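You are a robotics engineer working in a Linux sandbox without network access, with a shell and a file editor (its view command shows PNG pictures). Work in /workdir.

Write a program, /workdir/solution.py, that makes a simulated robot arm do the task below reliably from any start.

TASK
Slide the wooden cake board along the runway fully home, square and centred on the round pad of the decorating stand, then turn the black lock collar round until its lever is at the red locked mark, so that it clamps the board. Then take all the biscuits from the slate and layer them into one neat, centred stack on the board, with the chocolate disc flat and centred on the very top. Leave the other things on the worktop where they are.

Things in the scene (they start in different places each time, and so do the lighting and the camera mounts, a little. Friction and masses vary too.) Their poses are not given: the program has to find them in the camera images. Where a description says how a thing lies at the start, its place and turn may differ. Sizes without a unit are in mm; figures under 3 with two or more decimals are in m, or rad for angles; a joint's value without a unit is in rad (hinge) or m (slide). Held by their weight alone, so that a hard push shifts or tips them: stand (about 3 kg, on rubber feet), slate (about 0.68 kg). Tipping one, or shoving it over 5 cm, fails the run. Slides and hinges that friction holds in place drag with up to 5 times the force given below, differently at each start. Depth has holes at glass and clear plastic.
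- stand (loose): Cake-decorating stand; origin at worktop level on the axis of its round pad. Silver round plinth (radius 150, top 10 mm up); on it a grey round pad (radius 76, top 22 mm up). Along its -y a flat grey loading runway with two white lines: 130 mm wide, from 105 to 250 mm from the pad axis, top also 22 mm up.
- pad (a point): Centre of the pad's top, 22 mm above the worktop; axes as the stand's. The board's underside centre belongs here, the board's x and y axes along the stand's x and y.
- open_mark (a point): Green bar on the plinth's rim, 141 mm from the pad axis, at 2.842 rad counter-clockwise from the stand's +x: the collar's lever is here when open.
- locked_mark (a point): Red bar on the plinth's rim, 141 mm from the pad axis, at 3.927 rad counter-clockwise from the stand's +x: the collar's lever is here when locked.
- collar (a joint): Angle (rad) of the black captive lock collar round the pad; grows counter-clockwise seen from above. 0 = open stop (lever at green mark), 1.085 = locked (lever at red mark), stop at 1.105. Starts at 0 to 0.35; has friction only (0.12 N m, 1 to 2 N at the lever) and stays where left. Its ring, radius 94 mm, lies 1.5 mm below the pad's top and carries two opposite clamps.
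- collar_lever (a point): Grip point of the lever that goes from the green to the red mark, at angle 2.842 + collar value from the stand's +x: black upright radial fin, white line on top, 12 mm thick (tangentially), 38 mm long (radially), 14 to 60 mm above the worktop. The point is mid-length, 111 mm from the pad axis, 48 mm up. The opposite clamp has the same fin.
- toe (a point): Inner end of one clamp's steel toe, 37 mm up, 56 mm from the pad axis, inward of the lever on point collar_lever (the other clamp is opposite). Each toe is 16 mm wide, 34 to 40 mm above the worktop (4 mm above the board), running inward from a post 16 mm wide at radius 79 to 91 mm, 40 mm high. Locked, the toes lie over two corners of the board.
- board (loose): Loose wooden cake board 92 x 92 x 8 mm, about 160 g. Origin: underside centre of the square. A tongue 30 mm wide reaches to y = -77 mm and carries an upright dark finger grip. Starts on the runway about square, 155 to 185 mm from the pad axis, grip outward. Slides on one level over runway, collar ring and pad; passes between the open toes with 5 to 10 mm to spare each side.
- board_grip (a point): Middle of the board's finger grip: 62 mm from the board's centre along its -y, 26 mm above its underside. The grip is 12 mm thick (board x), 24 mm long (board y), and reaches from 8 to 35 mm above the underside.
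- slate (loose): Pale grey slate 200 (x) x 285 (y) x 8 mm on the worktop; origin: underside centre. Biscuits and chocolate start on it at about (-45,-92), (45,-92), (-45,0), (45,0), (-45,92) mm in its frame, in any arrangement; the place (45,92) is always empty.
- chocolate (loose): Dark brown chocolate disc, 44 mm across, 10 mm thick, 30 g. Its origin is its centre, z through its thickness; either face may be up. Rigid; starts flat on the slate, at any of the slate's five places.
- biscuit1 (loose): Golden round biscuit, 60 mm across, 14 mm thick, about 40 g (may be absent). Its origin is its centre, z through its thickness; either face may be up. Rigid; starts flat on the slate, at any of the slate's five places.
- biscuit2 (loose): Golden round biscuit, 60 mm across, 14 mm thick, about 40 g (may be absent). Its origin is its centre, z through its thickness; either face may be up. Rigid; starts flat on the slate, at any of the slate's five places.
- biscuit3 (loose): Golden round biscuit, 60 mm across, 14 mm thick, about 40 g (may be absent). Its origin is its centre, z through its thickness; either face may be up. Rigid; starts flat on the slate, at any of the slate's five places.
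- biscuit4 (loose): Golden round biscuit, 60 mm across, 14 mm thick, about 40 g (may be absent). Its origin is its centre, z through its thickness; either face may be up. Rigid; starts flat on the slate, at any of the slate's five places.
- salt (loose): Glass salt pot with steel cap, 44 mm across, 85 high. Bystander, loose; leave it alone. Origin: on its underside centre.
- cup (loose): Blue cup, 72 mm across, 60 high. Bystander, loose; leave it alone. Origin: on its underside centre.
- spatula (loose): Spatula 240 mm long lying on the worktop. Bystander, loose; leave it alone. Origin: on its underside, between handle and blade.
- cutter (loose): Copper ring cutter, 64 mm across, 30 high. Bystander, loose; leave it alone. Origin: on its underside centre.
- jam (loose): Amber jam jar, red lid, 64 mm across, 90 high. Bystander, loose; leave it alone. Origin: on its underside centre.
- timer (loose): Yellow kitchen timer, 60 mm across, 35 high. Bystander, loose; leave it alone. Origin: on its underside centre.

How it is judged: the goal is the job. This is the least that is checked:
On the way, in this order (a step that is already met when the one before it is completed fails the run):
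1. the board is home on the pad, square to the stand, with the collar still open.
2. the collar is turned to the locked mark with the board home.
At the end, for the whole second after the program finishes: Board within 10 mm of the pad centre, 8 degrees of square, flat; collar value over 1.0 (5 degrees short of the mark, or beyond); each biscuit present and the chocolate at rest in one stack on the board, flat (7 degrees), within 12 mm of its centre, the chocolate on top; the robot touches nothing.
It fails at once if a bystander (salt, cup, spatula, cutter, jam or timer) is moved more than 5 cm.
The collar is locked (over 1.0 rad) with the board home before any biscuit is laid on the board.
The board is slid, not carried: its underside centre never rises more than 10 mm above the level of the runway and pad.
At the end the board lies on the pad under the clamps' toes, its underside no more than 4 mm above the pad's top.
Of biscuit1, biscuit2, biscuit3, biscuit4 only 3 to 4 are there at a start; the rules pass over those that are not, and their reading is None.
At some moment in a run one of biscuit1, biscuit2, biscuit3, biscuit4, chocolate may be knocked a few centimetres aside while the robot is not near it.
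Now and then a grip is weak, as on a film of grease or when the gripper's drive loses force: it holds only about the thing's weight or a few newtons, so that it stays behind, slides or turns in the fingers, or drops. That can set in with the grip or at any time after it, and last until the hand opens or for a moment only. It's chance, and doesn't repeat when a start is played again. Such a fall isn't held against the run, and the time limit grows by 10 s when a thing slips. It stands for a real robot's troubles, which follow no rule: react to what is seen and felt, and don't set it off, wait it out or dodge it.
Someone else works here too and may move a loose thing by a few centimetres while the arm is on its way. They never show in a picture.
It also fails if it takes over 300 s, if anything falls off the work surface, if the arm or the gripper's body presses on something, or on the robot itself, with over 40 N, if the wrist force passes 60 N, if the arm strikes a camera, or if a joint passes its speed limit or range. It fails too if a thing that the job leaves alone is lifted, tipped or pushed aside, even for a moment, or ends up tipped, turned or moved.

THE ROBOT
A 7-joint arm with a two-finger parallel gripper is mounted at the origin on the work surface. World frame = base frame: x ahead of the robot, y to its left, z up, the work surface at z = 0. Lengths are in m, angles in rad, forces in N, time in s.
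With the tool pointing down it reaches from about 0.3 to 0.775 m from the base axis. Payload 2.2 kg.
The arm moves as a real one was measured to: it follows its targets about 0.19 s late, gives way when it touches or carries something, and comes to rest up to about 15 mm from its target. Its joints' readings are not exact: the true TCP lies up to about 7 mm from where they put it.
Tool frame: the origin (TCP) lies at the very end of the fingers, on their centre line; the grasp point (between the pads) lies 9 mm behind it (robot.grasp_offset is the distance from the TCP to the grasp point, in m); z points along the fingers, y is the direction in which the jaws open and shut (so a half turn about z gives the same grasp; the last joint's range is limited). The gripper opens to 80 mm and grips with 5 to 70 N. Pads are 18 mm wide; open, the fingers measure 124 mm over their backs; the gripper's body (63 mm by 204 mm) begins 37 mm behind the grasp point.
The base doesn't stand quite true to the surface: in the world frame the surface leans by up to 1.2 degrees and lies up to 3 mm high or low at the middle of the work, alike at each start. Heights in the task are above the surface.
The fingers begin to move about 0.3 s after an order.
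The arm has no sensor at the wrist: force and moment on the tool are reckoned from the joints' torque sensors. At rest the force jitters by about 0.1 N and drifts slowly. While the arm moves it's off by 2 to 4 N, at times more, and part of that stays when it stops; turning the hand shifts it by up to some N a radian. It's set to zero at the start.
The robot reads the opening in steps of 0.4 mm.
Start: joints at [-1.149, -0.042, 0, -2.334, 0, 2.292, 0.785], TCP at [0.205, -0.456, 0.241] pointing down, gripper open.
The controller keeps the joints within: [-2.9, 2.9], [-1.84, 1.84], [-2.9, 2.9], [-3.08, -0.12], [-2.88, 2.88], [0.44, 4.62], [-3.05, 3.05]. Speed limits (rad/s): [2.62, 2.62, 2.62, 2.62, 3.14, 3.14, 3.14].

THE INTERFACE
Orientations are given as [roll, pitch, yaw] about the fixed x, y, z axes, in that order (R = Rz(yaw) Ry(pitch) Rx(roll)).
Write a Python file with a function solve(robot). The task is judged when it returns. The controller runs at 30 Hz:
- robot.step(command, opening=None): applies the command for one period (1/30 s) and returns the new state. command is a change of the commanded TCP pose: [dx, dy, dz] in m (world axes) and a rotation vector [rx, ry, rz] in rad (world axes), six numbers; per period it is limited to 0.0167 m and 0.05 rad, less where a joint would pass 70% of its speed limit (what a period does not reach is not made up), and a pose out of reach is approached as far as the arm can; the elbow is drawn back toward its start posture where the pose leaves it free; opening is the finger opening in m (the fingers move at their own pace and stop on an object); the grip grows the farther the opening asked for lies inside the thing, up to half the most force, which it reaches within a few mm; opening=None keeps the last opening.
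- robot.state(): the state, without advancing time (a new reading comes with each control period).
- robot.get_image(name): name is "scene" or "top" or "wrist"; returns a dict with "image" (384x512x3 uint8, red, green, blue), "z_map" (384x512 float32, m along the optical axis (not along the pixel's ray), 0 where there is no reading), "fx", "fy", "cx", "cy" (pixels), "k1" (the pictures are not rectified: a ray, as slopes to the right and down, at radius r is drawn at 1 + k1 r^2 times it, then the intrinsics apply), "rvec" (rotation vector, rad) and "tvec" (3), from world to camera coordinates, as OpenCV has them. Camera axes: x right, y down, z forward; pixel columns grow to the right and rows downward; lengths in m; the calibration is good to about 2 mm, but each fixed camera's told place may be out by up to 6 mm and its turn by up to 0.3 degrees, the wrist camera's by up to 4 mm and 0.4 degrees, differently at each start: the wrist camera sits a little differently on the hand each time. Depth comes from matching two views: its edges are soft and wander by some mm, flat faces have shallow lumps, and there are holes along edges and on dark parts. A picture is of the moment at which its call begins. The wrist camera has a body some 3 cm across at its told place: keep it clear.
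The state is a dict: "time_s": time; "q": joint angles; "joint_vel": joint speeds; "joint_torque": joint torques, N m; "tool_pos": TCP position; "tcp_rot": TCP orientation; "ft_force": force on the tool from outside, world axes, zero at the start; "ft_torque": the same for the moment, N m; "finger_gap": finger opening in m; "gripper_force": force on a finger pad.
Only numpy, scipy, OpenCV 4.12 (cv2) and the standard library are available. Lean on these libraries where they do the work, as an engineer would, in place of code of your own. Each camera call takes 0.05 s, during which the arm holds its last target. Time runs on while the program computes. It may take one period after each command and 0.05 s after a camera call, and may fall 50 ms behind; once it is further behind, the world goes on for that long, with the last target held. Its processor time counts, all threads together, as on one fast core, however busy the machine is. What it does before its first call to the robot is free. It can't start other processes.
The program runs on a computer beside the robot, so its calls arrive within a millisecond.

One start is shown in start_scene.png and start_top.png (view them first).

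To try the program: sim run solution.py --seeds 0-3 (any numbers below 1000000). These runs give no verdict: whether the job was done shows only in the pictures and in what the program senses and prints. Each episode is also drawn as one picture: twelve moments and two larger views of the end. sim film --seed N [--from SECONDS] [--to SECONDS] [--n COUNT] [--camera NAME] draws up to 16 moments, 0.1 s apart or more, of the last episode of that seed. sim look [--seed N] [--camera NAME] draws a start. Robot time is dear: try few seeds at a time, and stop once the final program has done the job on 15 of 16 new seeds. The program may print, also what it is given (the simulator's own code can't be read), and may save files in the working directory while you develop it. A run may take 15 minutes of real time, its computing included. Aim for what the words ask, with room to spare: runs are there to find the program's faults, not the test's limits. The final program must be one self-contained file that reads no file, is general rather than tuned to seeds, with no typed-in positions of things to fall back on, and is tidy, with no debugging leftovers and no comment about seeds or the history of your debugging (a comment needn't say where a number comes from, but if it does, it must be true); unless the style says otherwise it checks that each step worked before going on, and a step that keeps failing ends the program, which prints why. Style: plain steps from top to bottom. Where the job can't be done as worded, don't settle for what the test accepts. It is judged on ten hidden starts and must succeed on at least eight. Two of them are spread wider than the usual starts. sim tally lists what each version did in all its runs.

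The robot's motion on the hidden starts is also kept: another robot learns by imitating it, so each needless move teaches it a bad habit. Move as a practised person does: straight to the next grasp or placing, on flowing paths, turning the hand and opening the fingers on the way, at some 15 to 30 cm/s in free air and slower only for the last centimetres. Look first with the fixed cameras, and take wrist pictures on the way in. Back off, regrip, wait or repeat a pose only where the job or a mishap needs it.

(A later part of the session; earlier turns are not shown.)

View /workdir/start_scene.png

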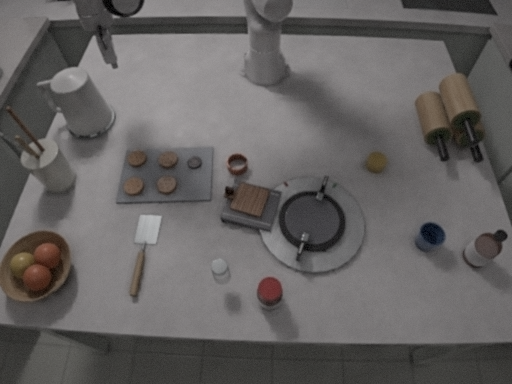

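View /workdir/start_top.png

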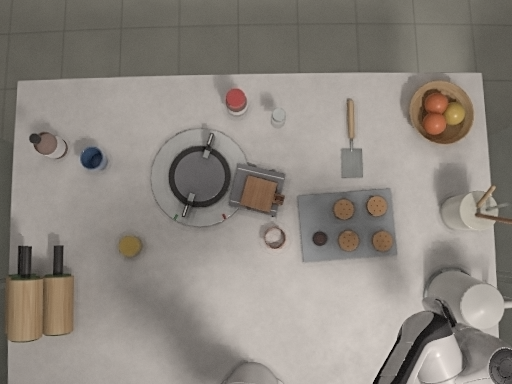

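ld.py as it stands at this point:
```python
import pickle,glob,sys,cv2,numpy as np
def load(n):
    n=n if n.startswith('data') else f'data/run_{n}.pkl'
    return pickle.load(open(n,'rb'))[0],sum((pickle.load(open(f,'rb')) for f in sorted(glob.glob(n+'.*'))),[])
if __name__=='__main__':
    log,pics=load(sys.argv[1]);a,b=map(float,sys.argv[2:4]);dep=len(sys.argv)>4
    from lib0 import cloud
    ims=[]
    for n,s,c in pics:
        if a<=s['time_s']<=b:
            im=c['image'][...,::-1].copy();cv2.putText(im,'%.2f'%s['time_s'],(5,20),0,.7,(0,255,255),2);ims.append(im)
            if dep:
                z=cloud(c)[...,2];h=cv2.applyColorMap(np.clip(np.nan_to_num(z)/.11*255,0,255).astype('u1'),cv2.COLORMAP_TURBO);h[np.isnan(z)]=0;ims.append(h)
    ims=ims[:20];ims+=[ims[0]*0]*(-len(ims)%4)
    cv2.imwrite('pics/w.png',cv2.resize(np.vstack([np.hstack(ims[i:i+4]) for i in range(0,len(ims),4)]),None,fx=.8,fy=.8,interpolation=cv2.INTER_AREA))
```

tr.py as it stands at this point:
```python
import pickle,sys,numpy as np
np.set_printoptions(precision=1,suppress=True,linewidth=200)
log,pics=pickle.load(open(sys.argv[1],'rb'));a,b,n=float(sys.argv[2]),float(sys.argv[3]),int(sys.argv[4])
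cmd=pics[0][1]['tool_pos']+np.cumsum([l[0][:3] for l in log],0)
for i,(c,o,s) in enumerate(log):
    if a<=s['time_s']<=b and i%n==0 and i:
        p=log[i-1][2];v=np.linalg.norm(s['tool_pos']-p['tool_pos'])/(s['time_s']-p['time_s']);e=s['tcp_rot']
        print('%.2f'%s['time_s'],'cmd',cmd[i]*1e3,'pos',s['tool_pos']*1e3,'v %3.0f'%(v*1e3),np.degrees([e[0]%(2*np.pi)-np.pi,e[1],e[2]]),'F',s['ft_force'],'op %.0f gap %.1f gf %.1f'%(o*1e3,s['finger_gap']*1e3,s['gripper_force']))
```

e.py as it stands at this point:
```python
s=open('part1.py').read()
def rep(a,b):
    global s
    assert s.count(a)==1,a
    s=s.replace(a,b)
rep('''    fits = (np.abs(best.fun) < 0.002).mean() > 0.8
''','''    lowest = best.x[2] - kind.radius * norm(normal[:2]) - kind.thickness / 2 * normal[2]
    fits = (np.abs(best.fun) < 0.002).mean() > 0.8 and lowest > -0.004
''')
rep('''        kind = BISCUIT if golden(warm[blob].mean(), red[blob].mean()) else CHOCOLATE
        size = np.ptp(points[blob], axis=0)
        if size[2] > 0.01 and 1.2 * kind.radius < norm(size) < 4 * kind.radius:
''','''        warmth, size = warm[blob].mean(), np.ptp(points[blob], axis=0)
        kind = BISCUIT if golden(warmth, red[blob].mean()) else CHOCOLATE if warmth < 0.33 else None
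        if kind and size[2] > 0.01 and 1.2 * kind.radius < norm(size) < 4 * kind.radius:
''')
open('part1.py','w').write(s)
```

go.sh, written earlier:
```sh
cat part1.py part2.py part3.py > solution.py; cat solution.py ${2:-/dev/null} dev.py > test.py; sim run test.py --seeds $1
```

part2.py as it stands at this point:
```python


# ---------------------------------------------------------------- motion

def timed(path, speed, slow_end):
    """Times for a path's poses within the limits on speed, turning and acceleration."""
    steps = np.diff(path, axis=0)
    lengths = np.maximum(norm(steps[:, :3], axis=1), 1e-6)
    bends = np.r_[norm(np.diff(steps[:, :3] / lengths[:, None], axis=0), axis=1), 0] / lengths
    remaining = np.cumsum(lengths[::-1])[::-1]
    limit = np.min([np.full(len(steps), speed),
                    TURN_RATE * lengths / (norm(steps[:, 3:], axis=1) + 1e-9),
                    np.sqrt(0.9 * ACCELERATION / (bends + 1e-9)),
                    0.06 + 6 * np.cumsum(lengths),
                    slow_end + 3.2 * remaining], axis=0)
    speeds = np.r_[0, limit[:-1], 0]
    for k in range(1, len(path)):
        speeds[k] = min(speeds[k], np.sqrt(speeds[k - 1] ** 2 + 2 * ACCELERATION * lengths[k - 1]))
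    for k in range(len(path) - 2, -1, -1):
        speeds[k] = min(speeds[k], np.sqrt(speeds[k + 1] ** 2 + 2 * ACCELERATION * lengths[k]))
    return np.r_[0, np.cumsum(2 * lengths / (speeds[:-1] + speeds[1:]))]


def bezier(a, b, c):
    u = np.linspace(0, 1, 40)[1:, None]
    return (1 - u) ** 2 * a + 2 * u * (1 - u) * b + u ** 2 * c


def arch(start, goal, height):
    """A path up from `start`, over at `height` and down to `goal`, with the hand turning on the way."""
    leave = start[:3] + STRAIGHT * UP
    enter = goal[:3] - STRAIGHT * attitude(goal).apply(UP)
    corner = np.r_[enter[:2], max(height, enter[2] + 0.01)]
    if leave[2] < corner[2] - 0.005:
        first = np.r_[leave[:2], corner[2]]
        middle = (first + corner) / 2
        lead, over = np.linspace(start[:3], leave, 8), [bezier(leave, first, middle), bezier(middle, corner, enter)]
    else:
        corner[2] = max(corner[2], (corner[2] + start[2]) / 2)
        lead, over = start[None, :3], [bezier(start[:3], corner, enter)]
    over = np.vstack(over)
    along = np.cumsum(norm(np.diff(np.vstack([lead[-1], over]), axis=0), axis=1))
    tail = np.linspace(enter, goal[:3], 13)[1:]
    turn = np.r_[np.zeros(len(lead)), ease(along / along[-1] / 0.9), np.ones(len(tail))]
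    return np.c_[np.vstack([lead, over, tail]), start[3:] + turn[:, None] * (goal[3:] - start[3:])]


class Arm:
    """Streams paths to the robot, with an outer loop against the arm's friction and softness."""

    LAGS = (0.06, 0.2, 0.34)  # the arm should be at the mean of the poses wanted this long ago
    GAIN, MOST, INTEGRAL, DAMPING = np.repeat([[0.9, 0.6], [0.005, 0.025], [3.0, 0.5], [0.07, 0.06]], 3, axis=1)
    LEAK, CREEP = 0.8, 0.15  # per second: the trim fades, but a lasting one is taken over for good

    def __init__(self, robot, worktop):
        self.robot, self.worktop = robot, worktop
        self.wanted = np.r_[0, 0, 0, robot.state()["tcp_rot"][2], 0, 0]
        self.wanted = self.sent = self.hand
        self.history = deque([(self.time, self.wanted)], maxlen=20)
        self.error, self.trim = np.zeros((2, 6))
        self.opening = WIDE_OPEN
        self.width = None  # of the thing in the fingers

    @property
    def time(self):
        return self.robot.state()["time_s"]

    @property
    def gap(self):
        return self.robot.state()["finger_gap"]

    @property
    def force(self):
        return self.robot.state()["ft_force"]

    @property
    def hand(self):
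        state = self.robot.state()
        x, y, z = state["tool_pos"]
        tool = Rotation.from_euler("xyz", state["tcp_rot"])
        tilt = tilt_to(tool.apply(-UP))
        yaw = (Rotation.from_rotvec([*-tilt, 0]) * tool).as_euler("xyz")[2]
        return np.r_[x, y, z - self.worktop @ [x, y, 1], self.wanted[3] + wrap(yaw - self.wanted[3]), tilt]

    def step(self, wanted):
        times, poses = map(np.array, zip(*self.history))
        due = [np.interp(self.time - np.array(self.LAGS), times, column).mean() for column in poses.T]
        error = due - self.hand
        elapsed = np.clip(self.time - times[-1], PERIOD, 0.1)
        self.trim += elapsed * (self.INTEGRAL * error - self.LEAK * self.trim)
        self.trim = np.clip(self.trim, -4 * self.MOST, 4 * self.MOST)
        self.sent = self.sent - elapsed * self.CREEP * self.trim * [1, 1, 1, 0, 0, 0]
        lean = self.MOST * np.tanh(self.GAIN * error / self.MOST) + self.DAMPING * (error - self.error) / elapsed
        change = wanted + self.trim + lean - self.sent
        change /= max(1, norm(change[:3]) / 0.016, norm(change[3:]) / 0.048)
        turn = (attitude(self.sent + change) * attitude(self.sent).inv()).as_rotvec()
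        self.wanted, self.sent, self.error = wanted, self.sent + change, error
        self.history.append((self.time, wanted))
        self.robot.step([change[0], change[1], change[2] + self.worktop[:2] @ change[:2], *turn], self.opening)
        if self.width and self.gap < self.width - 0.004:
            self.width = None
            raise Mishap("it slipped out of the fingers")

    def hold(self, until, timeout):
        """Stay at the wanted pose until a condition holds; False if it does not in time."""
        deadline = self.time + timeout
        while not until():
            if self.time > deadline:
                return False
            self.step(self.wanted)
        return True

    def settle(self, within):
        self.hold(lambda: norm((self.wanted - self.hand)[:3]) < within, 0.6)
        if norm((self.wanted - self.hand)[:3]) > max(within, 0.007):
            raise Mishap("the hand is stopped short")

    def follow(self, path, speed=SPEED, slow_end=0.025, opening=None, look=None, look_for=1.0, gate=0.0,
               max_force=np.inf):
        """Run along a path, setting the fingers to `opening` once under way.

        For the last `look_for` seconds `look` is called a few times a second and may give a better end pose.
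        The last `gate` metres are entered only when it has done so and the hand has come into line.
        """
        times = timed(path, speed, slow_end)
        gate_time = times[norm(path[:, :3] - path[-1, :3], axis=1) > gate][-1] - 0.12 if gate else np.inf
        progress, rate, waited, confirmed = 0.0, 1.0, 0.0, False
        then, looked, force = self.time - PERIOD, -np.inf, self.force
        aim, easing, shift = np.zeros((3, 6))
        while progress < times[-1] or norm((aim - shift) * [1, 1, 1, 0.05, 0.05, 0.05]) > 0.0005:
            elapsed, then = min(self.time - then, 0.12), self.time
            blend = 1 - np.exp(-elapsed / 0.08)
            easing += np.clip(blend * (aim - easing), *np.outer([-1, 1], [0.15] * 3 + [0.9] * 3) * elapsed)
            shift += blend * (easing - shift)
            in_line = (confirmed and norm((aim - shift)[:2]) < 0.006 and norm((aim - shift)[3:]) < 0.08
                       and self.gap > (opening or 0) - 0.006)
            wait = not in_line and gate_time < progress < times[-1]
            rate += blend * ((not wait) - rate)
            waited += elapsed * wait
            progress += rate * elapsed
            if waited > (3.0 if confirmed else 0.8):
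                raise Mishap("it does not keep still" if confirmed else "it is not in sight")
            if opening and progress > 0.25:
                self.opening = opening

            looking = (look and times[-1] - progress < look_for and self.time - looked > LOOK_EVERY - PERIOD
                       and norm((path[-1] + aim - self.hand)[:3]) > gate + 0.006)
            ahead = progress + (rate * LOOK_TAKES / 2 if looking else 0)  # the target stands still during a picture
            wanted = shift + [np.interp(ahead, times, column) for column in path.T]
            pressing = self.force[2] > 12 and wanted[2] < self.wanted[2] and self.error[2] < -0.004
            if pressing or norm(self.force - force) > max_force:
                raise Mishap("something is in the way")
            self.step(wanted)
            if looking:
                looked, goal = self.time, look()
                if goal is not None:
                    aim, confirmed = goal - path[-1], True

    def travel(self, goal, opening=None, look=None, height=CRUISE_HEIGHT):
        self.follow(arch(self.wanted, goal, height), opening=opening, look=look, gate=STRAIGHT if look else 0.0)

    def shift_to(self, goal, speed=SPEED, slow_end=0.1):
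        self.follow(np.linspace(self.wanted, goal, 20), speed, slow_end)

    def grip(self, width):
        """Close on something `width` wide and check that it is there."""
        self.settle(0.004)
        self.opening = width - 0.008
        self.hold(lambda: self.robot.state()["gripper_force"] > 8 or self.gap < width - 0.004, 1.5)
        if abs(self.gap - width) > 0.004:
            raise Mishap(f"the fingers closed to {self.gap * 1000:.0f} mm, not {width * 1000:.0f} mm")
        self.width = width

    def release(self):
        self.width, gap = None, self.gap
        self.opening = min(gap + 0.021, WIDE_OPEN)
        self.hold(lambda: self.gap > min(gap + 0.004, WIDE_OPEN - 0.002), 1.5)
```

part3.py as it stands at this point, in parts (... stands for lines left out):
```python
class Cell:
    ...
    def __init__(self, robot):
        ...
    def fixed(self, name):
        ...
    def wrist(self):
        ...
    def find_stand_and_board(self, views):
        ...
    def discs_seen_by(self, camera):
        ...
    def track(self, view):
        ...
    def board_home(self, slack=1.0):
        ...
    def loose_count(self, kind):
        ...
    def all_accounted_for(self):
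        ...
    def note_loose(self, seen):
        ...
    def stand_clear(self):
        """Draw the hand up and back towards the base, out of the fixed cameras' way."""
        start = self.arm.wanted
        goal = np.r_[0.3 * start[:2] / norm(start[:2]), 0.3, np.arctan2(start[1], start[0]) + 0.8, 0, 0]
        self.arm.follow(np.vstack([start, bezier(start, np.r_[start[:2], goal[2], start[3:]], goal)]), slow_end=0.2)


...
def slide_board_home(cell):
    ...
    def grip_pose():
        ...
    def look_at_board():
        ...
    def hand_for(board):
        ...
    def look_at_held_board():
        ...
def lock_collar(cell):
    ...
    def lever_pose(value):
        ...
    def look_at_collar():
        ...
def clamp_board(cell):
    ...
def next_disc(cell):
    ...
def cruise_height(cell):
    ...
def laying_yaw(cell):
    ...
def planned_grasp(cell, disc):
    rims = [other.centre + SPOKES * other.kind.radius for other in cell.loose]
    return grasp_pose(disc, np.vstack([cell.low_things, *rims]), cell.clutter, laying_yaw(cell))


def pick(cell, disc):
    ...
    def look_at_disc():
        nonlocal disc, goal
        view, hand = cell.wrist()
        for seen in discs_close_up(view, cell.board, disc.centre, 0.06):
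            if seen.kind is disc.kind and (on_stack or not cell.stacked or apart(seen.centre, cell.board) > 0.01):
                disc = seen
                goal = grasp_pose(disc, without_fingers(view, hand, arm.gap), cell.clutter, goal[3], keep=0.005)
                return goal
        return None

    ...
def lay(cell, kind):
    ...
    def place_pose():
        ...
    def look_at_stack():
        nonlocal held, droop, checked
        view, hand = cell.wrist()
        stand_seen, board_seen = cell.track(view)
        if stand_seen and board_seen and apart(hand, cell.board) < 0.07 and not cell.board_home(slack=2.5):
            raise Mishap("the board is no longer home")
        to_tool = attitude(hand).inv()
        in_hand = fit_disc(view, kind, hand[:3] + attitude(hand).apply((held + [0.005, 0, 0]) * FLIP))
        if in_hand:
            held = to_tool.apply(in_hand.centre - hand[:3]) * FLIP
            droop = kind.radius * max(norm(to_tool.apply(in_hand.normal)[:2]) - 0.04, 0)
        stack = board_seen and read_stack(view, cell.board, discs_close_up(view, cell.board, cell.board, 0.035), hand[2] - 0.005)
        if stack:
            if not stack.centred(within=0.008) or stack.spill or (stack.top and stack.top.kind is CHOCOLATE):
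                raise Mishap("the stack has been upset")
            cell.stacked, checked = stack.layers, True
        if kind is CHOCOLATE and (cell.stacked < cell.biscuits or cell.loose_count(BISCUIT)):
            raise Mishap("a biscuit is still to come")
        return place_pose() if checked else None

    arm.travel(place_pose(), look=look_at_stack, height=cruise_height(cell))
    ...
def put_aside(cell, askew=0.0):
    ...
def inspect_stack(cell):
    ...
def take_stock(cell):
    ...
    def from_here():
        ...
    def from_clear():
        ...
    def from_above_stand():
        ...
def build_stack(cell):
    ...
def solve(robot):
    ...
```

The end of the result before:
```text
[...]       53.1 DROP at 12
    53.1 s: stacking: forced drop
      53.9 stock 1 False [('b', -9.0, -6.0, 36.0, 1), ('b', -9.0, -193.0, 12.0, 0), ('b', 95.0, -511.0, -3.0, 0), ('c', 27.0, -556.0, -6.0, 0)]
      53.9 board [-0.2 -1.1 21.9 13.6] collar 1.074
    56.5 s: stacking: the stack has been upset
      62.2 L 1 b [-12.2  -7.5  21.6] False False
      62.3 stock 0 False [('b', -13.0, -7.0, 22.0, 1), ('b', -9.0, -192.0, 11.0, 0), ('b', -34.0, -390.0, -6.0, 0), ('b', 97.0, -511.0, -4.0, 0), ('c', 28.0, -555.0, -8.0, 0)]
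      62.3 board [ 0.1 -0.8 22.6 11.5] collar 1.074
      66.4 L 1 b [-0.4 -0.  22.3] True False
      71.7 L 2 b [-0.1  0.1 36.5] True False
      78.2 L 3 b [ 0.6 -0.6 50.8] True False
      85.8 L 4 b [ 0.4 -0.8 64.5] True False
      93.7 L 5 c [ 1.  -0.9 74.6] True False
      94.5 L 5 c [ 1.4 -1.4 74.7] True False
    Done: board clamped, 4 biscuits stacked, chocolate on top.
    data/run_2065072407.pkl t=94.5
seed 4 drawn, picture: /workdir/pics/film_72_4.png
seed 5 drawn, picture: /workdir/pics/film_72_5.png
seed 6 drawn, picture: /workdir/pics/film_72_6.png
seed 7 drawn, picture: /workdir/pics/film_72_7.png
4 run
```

```bash
cd /workdir; python3 ld.py 2046177016 34.5 37.3; cp pics/w.png pics/w6.png; python3 tr.py data/run_2046177016.pkl 32 38 6; python3 ld.py 2071352884 25.5 31.2; cp pics/w.png pics/w4.png;  python3 tr.py data/run_2071352884.pkl 26 31 4
```

View /workdir/pics/w6.png

View /workdir/pics/w4.png

```text
32.02 cmd [589.7 168.3  40.6] pos [583.8 164.9  41.2] v   6 [ 0.3  0.4 57.5] F [-7.4 -3.9  0.8] op 80 gap 59.4 gf 35.0
32.32 cmd [588.9 168.1  41.6] pos [584.1 165.   41.3] v   1 [ 0.2  0.4 57.5] F [-7.9 -4.8  1.4] op 80 gap 77.6 gf 0.0
32.52 cmd [588.  167.8  64.1] pos [584.7 165.3  41.7] v  14 [ 0.2  0.3 57.5] F [-7.8 -3.9  0.8] op 80 gap 80.0 gf 0.0
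32.72 cmd [581.5 169.3 113.1] pos [589.9 166.6  56.3] v 141 [-0.4 -0.3 57.5] F [-7.2 -4.3 -2.8] op 80 gap 80.0 gf 0.0
32.92 cmd [584.1 186.  140.7] pos [589.7 171.3 102.4] v 276 [-0.7  1.  58.9] F [-6.2 -6.1 -1.9] op 80 gap 80.0 gf 0.0
33.12 cmd [594.8 210.  137.3] pos [585.9 189.4 139.9] v 138 [-1.8  3.  61.7] F [-6.9 -5.8  1.2] op 80 gap 80.0 gf 0.0
33.37 cmd [601.2 231.8 108. ] pos [588.4 215.1 139.6] v 123 [-2.8  6.3 66.8] F [-7.  -7.6  2.9] op 80 gap 80.0 gf 0.0
33.62 cmd [606.4 238.6  67.8] pos [592.2 233.6  99.7] v 209 [-1.5 10.2 78.6] F [-6.9 -6.2  2.3] op 80 gap 80.0 gf 0.0
33.87 cmd [604.4 241.5  74.6] pos [596.9 236.9  66.9] v  42 [ 1.6 11.7 92.2] F [-5.3 -7.3  0.8] op 80 gap 80.0 gf 0.0
34.12 cmd [600.6 239.4  63.3] pos [600.3 240.3  69.5] v  11 [  3.7  10.6 105.8] F [-5.1 -8.8 -0.1] op 80 gap 80.0 gf 0.0
34.37 cmd [600.1 237.   39.5] pos [598.4 238.3  59.5] v  86 [  5.4  10.  115. ] F [-2.8 -7.9  2.6] op 80 gap 80.0 gf 0.0
34.57 cmd [602.9 234.9  40.1] pos [595.1 237.3  40.7] v  69 [  6.    9.5 117.4] F [-5.2 -7.6  1. ] op 80 gap 80.0 gf 0.0
34.77 cmd [601.1 237.2  36.5] pos [596.5 234.4  37.3] v  13 [  6.    9.6 117.7] F [-5.2 -8.   1.2] op 52 gap 80.0 gf 0.0
34.97 cmd [601.  237.3  36.7] pos [596.9 234.2  37.4] v   3 [  5.9   9.6 117.9] F [-5.9 -8.   0.4] op 52 gap 76.4 gf 0.0
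35.17 cmd [600.6 238.1  36.4] pos [597.1 234.1  37.5] v   5 [  5.9   9.8 117.9] F [-5.5 -7.6  0.8] op 52 gap 59.4 gf 35.0
35.37 cmd [600.7 237.8  53.6] pos [596.9 234.8  37.4] v   1 [  5.9   9.8 117.9] F [-5.2 -7.5  0.1] op 52 gap 59.4 gf 35.0
35.57 cmd [595.1 233.9 101.2] pos [601.  236.7  46.8] v 117 [  5.2   9.6 117.9] F [-4.3 -8.7 -2.6] op 52 gap 59.4 gf 35.0
35.77 cmd [587.2 216.  138.7] pos [606.1 236.9  89.4] v 269 [  3.6   8.4 114.5] F [-4.  -7.1 -0.9] op 52 gap 59.4 gf 35.0
36.02 cmd [580.7 188.5 138.2] pos [598.3 214.9 138.7] v 177 [  1.5   5.6 106.1] F [-4.4 -5.5  1.4] op 52 gap 59.4 gf 35.0
36.22 cmd [578.5 171.1 119.2] pos [589.7 188.7 137.3] v 143 [ 0.9  3.  99.9] F [-4.4 -6.3  2.1] op 52 gap 59.4 gf 35.0
36.47 cmd [584.6 169.   86.4] pos [581.3 166.3 111.5] v 136 [ 0.5  0.8 94.6] F [-6.7 -7.   1.8] op 52 gap 59.4 gf 35.0
36.72 cmd [589.1 169.1  90.7] pos [579.1 163.7  84.2] v  40 [ 0.7  0.5 93.5] F [-4.8 -6.5  0.1] op 52 gap 59.4 gf 35.0
36.97 cmd [587.  168.3  85.9] pos [584.  165.2  87.3] v  17 [ 0.1  0.4 93.4] F [-6.4 -7.5 -0.6] op 52 gap 59.4 gf 35.0
37.17 cmd [588.8 168.8  86.8] pos [583.9 165.1  86.9] v   2 [ 0.1  0.4 93.3] F [-6.7 -7.3 -0.8] op 52 gap 59.4 gf 35.0
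37.47 cmd [588.9 168.7 103.6] pos [584.3 165.3  87.3] v  11 [ 0.   0.4 93.3] F [-6.8 -8.1 -1.1] op 52 gap 59.4 gf 35.0
37.67 cmd [582.5 163.  129.6] pos [588.9 166.7  96.2] v  88 [-0.5  0.2 93.3] F [-5.9 -6.9 -2.5] op 52 gap 59.4 gf 35.0
37.87 cmd [575.2 128.  139.5] pos [590.2 162.6 120.3] v 131 [-0.6  0.1 92.9] F [-5.7 -5.3 -0.4] op 52 gap 59.4 gf 35.0
26.20 cmd [635.5 134.9 147.9] pos [645.4 134.9 150.7] v  98 [-0.3 -0.4 33.9] F [ 7.  -0.5 -1.3] op 80 gap 80.0 gf 0.0
26.33 cmd [628.8 127.5 149.5] pos [643.3 134.5 151.3] v  43 [-0.3 -0.2 33.9] F [ 6.4  0.7 -0.3] op 80 gap 80.0 gf 0.0
26.47 cmd [621.1 114.4 149.9] pos [637.2 131.9 145. ] v  75 [ 0.4  0.5 32.7] F [6.  0.9 0.1] op 80 gap 80.0 gf 0.0
26.60 cmd [616.2 109.8 146.3] pos [630.1 122.9 140.5] v 111 [ 2.8  1.4 26.6] F [ 5.8  1.4 -0.1] op 80 gap 80.0 gf 0.0
26.73 cmd [612.4 110.2 139.2] pos [623.1 110.8 138.7] v  92 [ 5.4  3.5 19.5] F [ 6.2  0.6 -0.1] op 80 gap 80.0 gf 0.0
26.87 cmd [615.4 104.9 132.1] pos [614.  105.8 136.5] v  79 [ 7.9  6.6 11.4] F [ 6.8 -0.3 -0.3] op 80 gap 80.0 gf 0.0
27.00 cmd [614.1 100.4 122.5] pos [608.7 103.1 134.6] v  34 [ 9.3 10.2  3.9] F [ 6.2 -0.2 -0.2] op 80 gap 80.0 gf 0.0
27.13 cmd [612.4  97.8 116.6] pos [606.9  99.6 128.4] v  71 [10.  14.3 -3.8] F [ 5.5 -0.1  0.4] op 80 gap 80.0 gf 0.0
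27.27 cmd [611.7  96.4 111.5] pos [605.   95.6 119.3] v  71 [  9.7  18.9 -11.4] F [ 5.  -0.1  1.2] op 80 gap 80.0 gf 0.0
27.40 cmd [610.   93.3 102.1] pos [603.9  93.3 112.1] v  51 [  8.3  23.5 -19.2] F [ 3.7 -0.5  0.2] op 80 gap 80.0 gf 0.0
27.53 cmd [608.6  90.6  86.6] pos [602.6  91.4 105. ] v  63 [  5.8  27.8 -27.3] F [ 3.4 -0.7  1.4] op 80 gap 80.0 gf 0.0
27.67 cmd [608.1  90.4  68.8] pos [601.5  88.7  93.5] v 110 [  2.3  31.5 -35.3] F [ 3.3 -0.7  0.3] op 80 gap 80.0 gf 0.0
27.80 cmd [601.8  98.1  67.5] pos [601.8  84.7  74.8] v 144 [  0.4  33.  -38.7] F [ 3.4 -1.3  0.3] op 80 gap 80.0 gf 0.0
27.93 cmd [598.3  99.3  58.4] pos [599.9  87.3  64.7] v  30 [ -0.4  33.9 -40.2] F [ 2.5 -4.4  5.1] op 80 gap 80.0 gf 2.1
28.07 cmd [591.3 101.2  43.3] pos [599.2  91.5  64.9] v  35 [ -0.4  34.2 -40.4] F [ 3.4 -5.   7.4] op 80 gap 80.0 gf 4.1
28.20 cmd [587.4 102.7  39.1] pos [598.5  93.9  63.8] v   9 [ -0.1  34.3 -40.2] F [ 3.3 -7.3 13.9] op 80 gap 80.0 gf 7.7
28.33 cmd [585.1 104.   35.9] pos [598.4  94.8  62.7] v  30 [  0.3  34.3 -40.2] F [ 5.6 -5.5 12.5] op 80 gap 80.0 gf 5.2
28.47 cmd [589.4  97.1  40.9] pos [591.9  99.9  52. ] v 136 [  0.1  34.6 -40.4] F [ 4.6 -0.6  2. ] op 80 gap 80.0 gf 1.2
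28.60 cmd [594.   97.1  49.4] pos [586.6 100.3  41.2] v  56 [ -0.6  34.9 -40.7] F [ 2.8 -0.9 -0.6] op 80 gap 80.0 gf 0.0
28.73 cmd [592.2  98.   47.7] pos [588.   98.2  41.4] v  25 [ -0.4  34.8 -40.7] F [ 2.6 -0.2 -1.1] op 80 gap 80.0 gf 0.1
28.87 cmd [592.6  98.2  53.6] pos [589.3  97.2  42.4] v   8 [ -0.2  34.7 -40.6] F [ 1.7 -0.9 -1.2] op 80 gap 80.0 gf 0.1
29.00 cmd [592.8  97.1  69. ] pos [590.   97.6  43.9] v  23 [ -0.2  34.6 -40.6] F [ 2.3  0.5 -2. ] op 80 gap 80.0 gf 0.1
29.13 cmd [589.4  96.3  96.5] pos [592.7  98.2  51.1] v  87 [  0.1  34.3 -40.5] F [ 1.9 -1.1 -3.3] op 80 gap 80.0 gf 0.2
29.27 cmd [587.   97.3 121.1] pos [596.3  98.   70.9] v 189 [  0.8  33.7 -39.6] F [ 3.2 -1.6 -2.5] op 80 gap 80.0 gf 0.0
29.40 cmd [585.  100.1 133.6] pos [599.6  97.4  99.8] v 228 [  3.8  31.1 -33.4] F [ 4.2 -1.4 -2.6] op 80 gap 80.0 gf 0.0
29.53 cmd [585.9  99.8 140.7] pos [598.8  99.8 125.1] v 157 [  6.8  27.1 -25.9] F [ 4.1 -0.9 -0.2] op 80 gap 80.0 gf 0.0
29.67 cmd [588.5 102.3 153.9] pos [597.  101.4 138.2] v  75 [  9.   22.2 -17.6] F [ 3.8 -1.9 -2.9] op 80 gap 80.0 gf 0.0
29.80 cmd [592.9 106.5 167.4] pos [596.3 102.6 146.5] v  66 [10.  17.6 -9.9] F [ 4.1 -0.9 -3.1] op 80 gap 80.0 gf 0.0
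29.93 cmd [596.6 112.7 177.6] pos [598.9 104.7 157.1] v  94 [ 9.9 13.  -2.4] F [ 4.2 -2.3 -2.1] op 80 gap 80.0 gf 0.0
30.07 cmd [604.4 119.8 184.6] pos [602.2 109.8 169.2] v 103 [8.7 8.8 5. ] F [ 5.3 -1.3 -1.6] op 80 gap 80.0 gf 0.0
30.20 cmd [617.5 132.9 186.9] pos [607.  116.8 179.2] v  98 [ 6.5  5.2 12.6] F [ 4.8 -1.1 -1. ] op 80 gap 80.0 gf 0.0
30.33 cmd [636.5 153.3 184.5] pos [614.5 127.  184.7] v 110 [ 3.7  2.3 20.1] F [ 5.4 -1.6 -1.4] op 80 gap 80.0 gf 0.0
30.47 cmd [652.3 161.9 177.8] pos [621.4 143.7 186.8] v 159 [ 1.3  0.8 25.8] F [ 5.  -1.1 -0.9] op 80 gap 80.0 gf 0.0
30.60 cmd [653.5 157.2 166.8] pos [632.8 160.5 185.8] v 127 [ 0.6  0.1 27.9] F [4.7 0.1 1.9] op 80 gap 80.0 gf 0.0
30.73 cmd [655.8 163.6 159.1] pos [640.5 161.4 174.8] v 112 [ 0.3  0.3 28.7] F [6.  0.8 1.7] op 80 gap 80.0 gf 0.0
30.87 cmd [654.5 166.2 155.8] pos [645.2 159.5 162. ] v  90 [ 0.3  0.4 28.5] F [ 6.4 -0.9  0. ] op 80 gap 80.0 gf 0.0
31.00 cmd [653.9 163.7 152. ] pos [646.8 161.4 154.3] v  45 [ 0.3  0.5 28.7] F [ 5.1 -1.1  0.6] op 80 gap 80.0 gf 0.0
```

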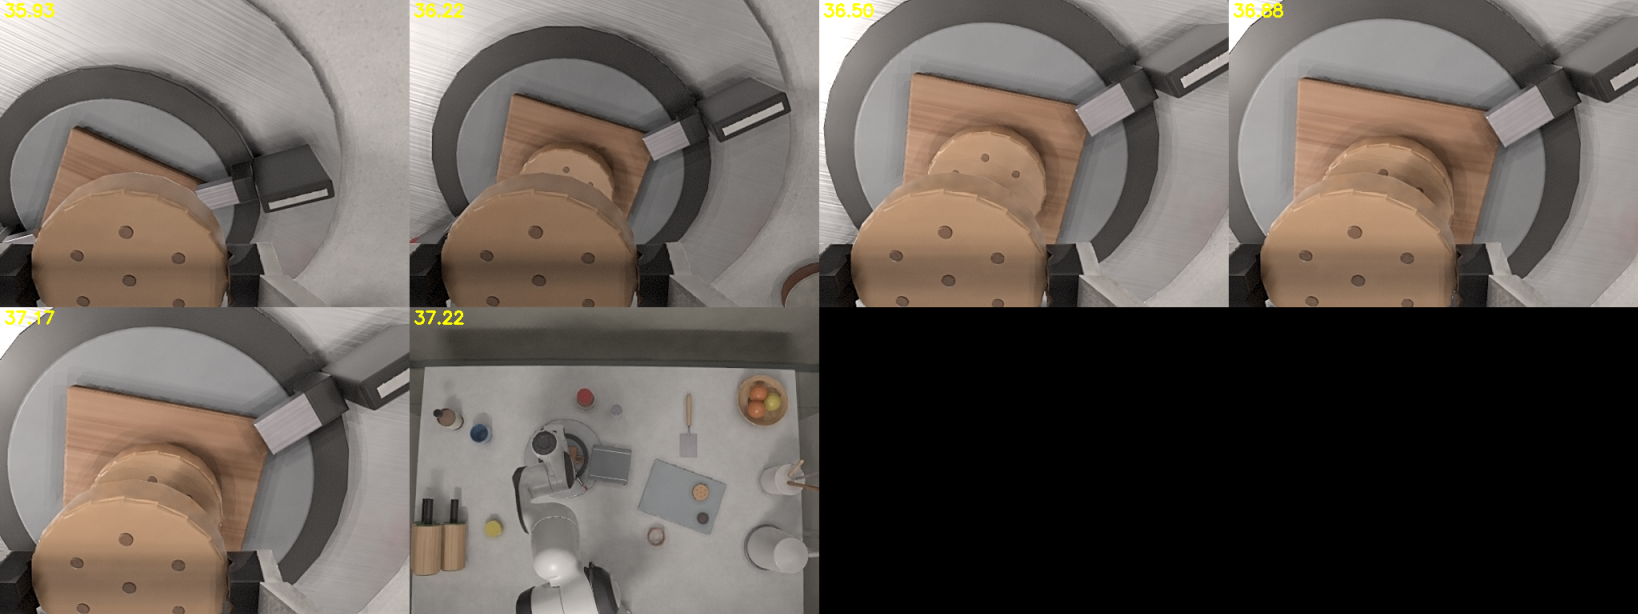

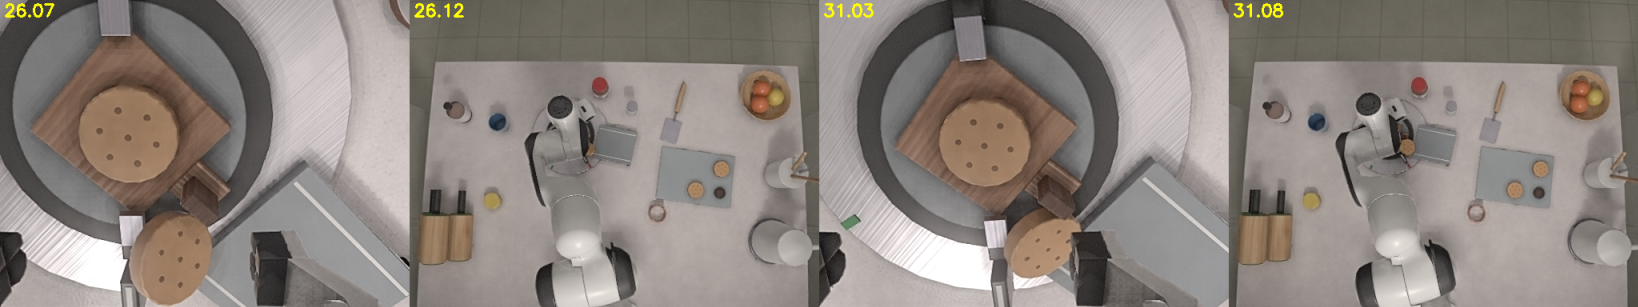

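```bash
cd /workdir; cat rp.py; cat > t13.py <<'E'
from rp import *
for n,a,b_ in(('2046177016',35.9,37.2),('2065072407',44.3,46.2),('2065072407',55,56.6),('2042147496',31.5,33.5),('2042147496',21,23)):
    r=Rep(n);v,h=r.at(0);s=find_stand(v);b=np.r_[s[:2],.022,s[3]]
    for t,v,h in r.each(a,b_):
        b2=locate(v,BOARD,b);b=b if b2 is None else b2
        ds=discs_close_up(v,b,b,.035)
        st=read_stack(v,b,ds,h[2]-.005)
        alt=[fit_disc(v,BISCUIT,b[:3]+turned([.012,0,.008+.014*k],h[3])) for k in (1,2,3)]
        print(n,'%.2f'%t,b2 is not None,((h[:3]-b[:3])*1e3).round(),show(ds),st and (st.layers,round(st.offset*1e3,1),st.spill),[d and ((d.centre-b[:3])*1e3).round(1).tolist() for d in alt])
E
OPENBLAS_NUM_THREADS=1 python3 t13.py
```

```text
from solution import *
import solution
from ld import load
np.set_printoptions(precision=1,suppress=True,linewidth=200)
class Rep:
    def __init__(s,name):
        s.log,s.pics=load(name);s.w=fit_worktop(View(s.pics[0][2],np.zeros(3)));s.ws=fit_worktop(View(s.pics[1][2],np.zeros(3)));s.mount=np.zeros(3)
        v,h=s.view(s.pics[2]);s.mount=wrist_mount_error(v,h,.0804)
    def hand(s,st):
        p=st['tool_pos'].copy();p[2]-=s.w@[*p[:2],1];R=Rotation.from_euler('xyz',st['tcp_rot']).as_matrix()
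        return np.r_[p,st['tcp_rot'][2],tilt_to(-R[:,2])]
    def view(s,p):
        h=s.hand(p[1]);return View(p[2],s.ws if p[0]=='scene' else s.w,-attitude(h).apply(s.mount)*(p[0]=='wrist')),h
    def at(s,t):return s.view(min(s.pics,key=lambda p:abs(p[1]['time_s']-t)))
    def each(s,a,b,n='wrist'):
        for p in s.pics:
            if a<=p[1]['time_s']<=b and p[0]==n:yield p[1]['time_s'],*s.view(p)
def spy():
    rs=solution.robust_solve
    def r2(a,b,scale,damping=0):
        x,ok=rs(a,b,scale,damping);print('     solve',len(ok),ok.sum(),x*1e3,(b*1e3).round(1) if len(ok)<50 else '');return x,ok
    solution.robust_solve=r2
def show(ds):return [(d.kind.name[0],*(d.centre*1e3).round(1).tolist(),round(np.degrees(np.arccos(d.normal[2])).item(),1)) for d in ds]
2046177016 35.93 True [17. 61. 99.] [] None [None, None, None]
2046177016 36.22 True [  4.  25. 107.] [('b', 590.1, 191.5, 145.2, 3.1)] None [None, None, None]
2046177016 36.50 True [-4.  0. 77.] [('b', 581.5, 167.4, 115.0, 0.6)] None [None, None, None]
2046177016 36.88 True [-2. -0. 57.] [('b', 583.4, 166.8, 94.6, 0.5)] None [None, None, [-1.4, 1.8, 68.2]]
2046177016 37.17 True [-1.  0. 57.] [('b', 584.4, 167.2, 95.2, 0.7)] None [None, None, [-0.8, 2.1, 68.5]]
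2065072407 45.07 True [-2. -7. 80.] [('b', 491.8, 250.5, 115.7, 1.6)] None [None, None, None]
2065072407 45.35 True [ -3.  -3. 114.] [('b', 490.8, 254.0, 150.8, 1.9)] None [None, None, None]
2065072407 45.63 True [-5. -3. 84.] [('b', 489.0, 254.3, 119.8, 1.2)] None [None, None, None]
2065072407 56.17 True [-1. -4. 91.] [('b', 492.1, 253.3, 127.0, 1.9)] None [None, None, None]
2065072407 56.45 True [ -4.  -3. 112.] [('b', 489.7, 253.6, 148.8, 1.8), ('b', 481.4, 249.0, 47.1, 0.7)] (1, np.float64(14.1), np.False_) [[-12.1, -7.3, 21.8], [-12.2, -7.3, 21.8], [-12.1, -7.3, 21.8]]
2042147496 32.12 True [-9. -4. 92.] [('b', 620.8, 143.5, 46.3, 0.8), ('b', 613.0, 141.1, 126.8, 2.4)] (1, np.float64(1.9), np.False_) [[-0.4, -1.7, 21.9], [-0.4, -1.7, 21.9], [-0.4, -1.8, 21.9]]
2042147496 32.41 True [-11.  -2. 113.] [('b', 620.9, 143.3, 46.5, 1.0), ('b', 611.9, 142.6, 148.3, 2.0)] (1, np.float64(1.9), np.False_) [[-0.8, -1.8, 21.9], [-0.9, -1.8, 21.9], [-0.9, -1.8, 21.9]]
2042147496 32.69 True [-6. -1. 75.] [('b', 616.5, 144.1, 110.2, 1.4)] None [None, None, None]
2042147496 21.71 True [-20. -65. 113.] [] (0, 0.0, np.False_) [None, None, None]
2042147496 21.99 True [-11. -22. 108.] [('b', 611.4, 123.0, 142.5, 2.7)] (0, 0.0, np.False_) [None, None, None]
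2042147496 22.27 True [-5. -4. 59.] [('b', 616.9, 143.0, 93.8, 0.7)] (0, 0.0, np.False_) [None, None, [-4.1, -3.2, 69.6]]
```

```bash
cd /workdir; cat > e.py <<'E'
def rep(a,b):
    global s
    assert s.count(a)==1,a
    s=s.replace(a,b)
s=open('part2.py').read()
rep('''    def grip(self, width):''','''    def rise_to(self, goal):
        start = self.wanted
        self.follow(np.vstack([start, bezier(start, np.r_[start[:2], goal[2], start[3:]], goal)]), slow_end=0.2)

    def grip(self, width):''')
open('part2.py','w').write(s)
s=open('part3.py').read()
rep('''        start = self.arm.wanted
        goal = np.r_[0.3 * start[:2] / norm(start[:2]), 0.3, np.arctan2(start[1], start[0]) + 0.8, 0, 0]
        self.arm.follow(np.vstack([start, bezier(start, np.r_[start[:2], goal[2], start[3:]], goal)]), slow_end=0.2)
''','''        bearing = np.arctan2(self.arm.wanted[1], self.arm.wanted[0])
        self.arm.rise_to(np.r_[0.3 * (radial(bearing) + UP), bearing + 0.8, 0, 0])

    def fittings(self):
        """Points along the tops of the board's grip and the two clamps, which are too dark for depth."""
        grip = np.mgrid[-0.006:0.006:2j, -0.074:-0.05:9j, 0.035:0.035:1j].reshape(3, -1).T
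        radius, side = np.mgrid[0.056:0.13:25j, -0.007:0.007:2j].reshape(2, -1)
        clamp = np.c_[radius, side, np.where(radius > 0.091, FIN_TOP, 0.04)]
        lever = self.stand[3] + OPEN_MARK + self.collar
        return np.vstack([self.board[:3] + turned(grip, self.board[3]),
                          *(self.stand[:3] + turned(clamp, lever + half) for half in (0, np.pi))])
''')
rep('''np.vstack([cell.low_things, *rims])''','''np.vstack([cell.low_things, cell.fittings(), *rims])''')
rep('''                goal = grasp_pose(disc, without_fingers(view, hand, arm.gap), cell.clutter, goal[3], keep=0.005)
''','''                obstacles = np.vstack([without_fingers(view, hand, arm.gap), cell.fittings()])
                goal = grasp_pose(disc, obstacles, cell.clutter, goal[3], keep=0.005)
''')
rep('''0.0, False

    def place_pose''','''0.0, False
    from_stack = cell.stacked and apart(arm.wanted, cell.board) < 0.035

    def place_pose''')
rep('''        return place_pose() if checked else None

''','''        return place_pose() if checked or (board_seen and not from_stack) else None

    if from_stack:  # draw back, for the camera to see past the disc whether the layers beneath are sound
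        arm.rise_to(np.r_[cell.board[:2] - 0.035 * radial(yaw)[:2], cruise_height(cell) + 0.01, yaw, 0, 0])
''')
open('part3.py','w').write(s)
E
python3 e.py; bash go.sh 4,7,10,11 drop.py
```

```text
seed 4: ran (65.21 s, 0.26 s of it while the program computed)
  peaks (forces smoothed over 0.04 s; joint_speed as a share of its limit): {'wrist_N': 10.88, 'joint_speed': 0.49}
  printed:
      13.1 board [ 1.3 -0.2 21.8 15.4] collar 1.086
      19.6 L 1 b [ 0.5 -1.1 22.1] True False
      25.5 DROP at 51
    25.5 s: stacking: forced drop
      26.1 stock 1 False [('b', -62.0, -90.0, 28.0, 63), ('b', -139.0, -501.0, -12.0, 0), ('b', -45.0, -586.0, -9.0, 0), ('c', -135.0, -597.0, -15.0, 0)]
      26.1 board [ 1.9 -1.2 21.2 40.1] collar 1.086
      36.1 L 2 b [-0.3 -0.2 36.4] True False
      42.6 DROP at 10
    42.6 s: stacking: forced drop
      43.3 stock 3 False [('b', -44.0, -587.0, -12.0, 0), ('c', -135.0, -597.0, -14.0, 0)]
      43.3 board [ 1.6 -0.  21.8 41.6] collar 1.086
      51.1 L 4 b [ 0.1 -1.1 64.4] True False
      58.3 DROP at 27
    58.3 s: stacking: forced drop
      58.9 L 5 c [-10.4 -12.9  74.2] False False
      59.0 stock 4 False [('c', -8.0, -14.0, 74.0, 1)]
      59.0 board [ 1.6  0.3 22.4 40.2] collar 1.086
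      61.4 L 4 b [-0.6 -0.8 64.3] True False
      61.7 L 4 b [-0.8 -0.7 64.1] True False
      63.0 L 5 c [ 0.1 -0.4 74.6] True False
      63.7 L 5 c [ 0.3 -1.8 74.2] True False
    Done: board clamped, 4 biscuits stacked, chocolate on top.
    data/run_2232664013.pkl t=63.7
seed 7: ran (95.36 s, 0.29 s of it while the program computed)
  peaks (forces smoothed over 0.04 s; joint_speed as a share of its limit): {'wrist_N': 10.31, 'joint_speed': 0.47}; upsets: ['biscuit3 knocked at 38.2 s']
  printed:
      13.3 board [ 0.6 -1.2 21.9 12.4] collar 1.077
      18.6 DROP at 30
    18.6 s: stacking: forced drop
      19.4 stock 0 False [('b', -8.0, -7.0, 21.0, 1), ('b', 58.0, -419.0, -5.0, 0), ('b', 97.0, -511.0, -3.0, 0), ('b', -16.0, -489.0, -5.0, 0), ('c', 29.0, -555.0, -6.0, 0)]
      19.4 board [ 0.3 -1.3 22.5  4.8] collar 1.077
      23.4 L 1 b [-0.2 -0.1 22.6] True False
      29.0 DROP at 90
    29.0 s: stacking: forced drop
      30.5 stock 1 False [('b', 108.0, -150.0, -5.0, 2), ('b', -17.0, -488.0, -4.0, 0), ('b', 96.0, -511.0, -0.0, 0), ('c', 28.0, -556.0, -6.0, 0)]
      30.5 board [ 0.1 -0.9 21.6  5.6] collar 1.077
      36.8 L 2 b [-0.8 -0.4 36.2] True False
    43.0 s: stacking: the stack has been upset
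      43.1 DROP at 23
    43.1 s: stacking: forced drop
      43.7 stock 2 False [('b', -9.0, -9.0, 51.0, 1), ('b', 97.0, -511.0, -1.0, 0), ('c', 29.0, -556.0, -6.0, 0)]
      43.7 board [ 0.2 -0.9 21.7  9.9] collar 1.077
    46.2 s: stacking: the stack has been upset
      50.6 stock 1 False [('b', -14.0, -7.0, 36.0, 1), ('b', -7.0, -193.0, 12.0, 0), ('b', 95.0, -511.0, -2.0, 0), ('c', 26.0, -555.0, -7.0, 0)]
      50.6 board [ 0.2 -0.9 22.1 14.2] collar 1.077
      52.6 DROP at 12
    52.6 s: stacking: forced drop
      53.4 stock 1 False [('b', -11.0, -7.0, 36.0, 1), ('b', -7.0, -193.0, 13.0, 0), ('b', 95.0, -512.0, -2.0, 0), ('c', 27.0, -556.0, -8.0, 0)]
      53.4 board [ 0.1 -0.8 22.2 13.5] collar 1.077
    56.0 s: stacking: the stack has been upset
      61.7 L 1 b [-12.2  -7.4  21.3] False False
      61.7 stock 0 False [('b', -13.0, -7.0, 21.0, 1), ('b', -7.0, -193.0, 10.0, 0), ('b', -34.0, -389.0, -5.0, 0), ('b', 99.0, -511.0, -3.0, 0), ('c', 28.0, -555.0, -9.0, 0)]
      61.7 board [ 0.3 -0.9 22.8 10.6] collar 1.077
      65.8 L 1 b [-0.1 -0.  22.5] True False
      71.1 L 2 b [ 0.  -0.2 36.7] True False
      77.6 L 3 b [ 0.4 -0.5 50.4] True False
      85.2 L 4 b [ 0.1 -0.9 63.9] True False
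      93.1 L 5 c [ 0.7 -1.  74.7] True False
      93.9 L 5 c [ 1.  -1.9 74.3] True False
    Done: board clamped, 4 biscuits stacked, chocolate on top.
    data/run_2263231454.pkl t=93.9
seed 10: ran (62.08 s, 0.2 s of it while the program computed)
  peaks (forces smoothed over 0.04 s; joint_speed as a share of its limit): {'wrist_N': 10.0, 'joint_speed': 0.5}; upsets: ['biscuit2 knocked at 17.9 s']
  printed:
    5.0 s: clamping the board: it slipped out of the fingers
      16.3 board [ 0.1 -0.4 22.2 19.4] collar 1.083
      21.0 DROP at 219
    21.0 s: stacking: forced drop
      21.3 stock 0 False [('b', 80.0, -179.0, 12.0, 78), ('b', 145.0, -480.0, -5.0, 0), ('b', 83.0, -482.0, -3.0, 0), ('c', 90.0, -554.0, -11.0, 0)]
      21.3 board [ 0.1 -0.4 22.2 19.4] collar 1.083
    23.6 s: stacking: the fingers closed to 55 mm, not 60 mm
      24.4 stock 0 False [('b', 145.0, -480.0, -5.0, 0), ('b', 86.0, -484.0, -4.0, 0), ('c', 88.0, -556.0, -9.0, 0), ('b', 125.0, -177.0, -14.0, 0)]
      24.4 board [ 0.1 -0.4 22.2 19.4] collar 1.083
      29.7 L 1 b [-0.  -0.4 22. ] True False
      35.9 DROP at 39
    35.9 s: stacking: forced drop
      36.6 stock 1 False [('b', 7.0, -14.0, 36.0, 1), ('b', 147.0, -477.0, -4.0, 0), ('c', 83.0, -554.0, -10.0, 0)]
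      36.6 board [ 0.2  0.1 21.7 25.4] collar 1.083
      40.8 L 2 b [ 0.6 -0.  35.8] True False
      47.2 DROP at 14
    47.2 s: stacking: forced drop
      48.0 stock 2 False [('b', -10.0, -7.0, 49.0, 1), ('c', 84.0, -551.0, -9.0, 0)]
      48.0 board [-0.2  0.4 21.9 21.1] collar 1.083
      52.0 L 3 b [ 0.1 -0.1 50. ] True False
      59.9 L 4 c [ 0.4 -1.1 59.9] True False
    Done: board clamped, 3 biscuits stacked, chocolate on top.
    data/run_2233958536.pkl t=60.7
seed 11: ran (70.27 s, 0.17 s of it while the program computed)
  peaks (forces smoothed over 0.04 s; joint_speed as a share of its limit): {'wrist_N': 11.22, 'joint_speed': 0.49}; upsets: ['biscuit4 knocked at 25.6 s']
  printed:
      13.1 board [ 0.3  0.8 22.2 37.7] collar 1.098
      18.6 DROP at 105
    18.6 s: stacking: forced drop
      20.2 stock 0 False [('b', -35.0, -95.0, 19.0, 9), ('b', -191.0, -642.0, -4.0, 0), ('b', -157.0, -554.0, -4.0, 0), ('b', -225.0, -503.0, -3.0, 0), ('c', -273.0, -612.0, -10.0, 0)]
      20.2 board [ 0.6  0.7 20.9 16.4] collar 1.098
    25.1 s: stacking: the biscuit does not lie as it should
      26.0 stock 1 False [('b', -136.0, -631.0, -1.0, 0), ('b', -156.0, -555.0, -6.0, 0), ('b', -223.0, -502.0, -1.0, 0), ('c', -271.0, -612.0, -9.0, 0)]
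      26.0 board [ 0.7  0.5 21.5 -7.8] collar 1.098
      32.3 DROP at 28
    32.3 s: stacking: forced drop
      33.1 stock 1 False [('b', -21.0, -14.0, 36.0, 2), ('b', -135.0, -630.0, 2.0, 0), ('b', -155.0, -554.0, -2.0, 0), ('c', -270.0, -612.0, -11.0, 0)]
      33.1 board [ 0.1  0.5 21.4 13.7] collar 1.098
      37.5 L 2 b [ 0.1 -0.1 36.6] True False
      45.5 L 3 b [ 0.2 -1.  50.6] True False
      52.8 DROP at 67
    52.8 s: stacking: forced drop
      53.4 stock 3 False [('b', -36.0, -78.0, 29.0, 44), ('c', -275.0, -611.0, -10.0, 0)]
      53.4 board [ 0.5  0.7 22.9 11.4] collar 1.098
      59.2 L 4 b [-1.1  0.6 64.3] True False
      68.0 L 5 c [ 1.1 -0.7 74.9] True False
      68.8 L 5 c [ 1.9 -0.  74.7] True False
    Done: board clamped, 4 biscuits stacked, chocolate on top.
    data/run_2254638738.pkl t=68.8
seed 4 drawn, picture: /workdir/pics/film_76_4.png
seed 7 drawn, picture: /workdir/pics/film_76_7.png
seed 10 drawn, picture: /workdir/pics/film_76_10.png
seed 11 drawn, picture: /workdir/pics/film_76_11.png
4 run
```

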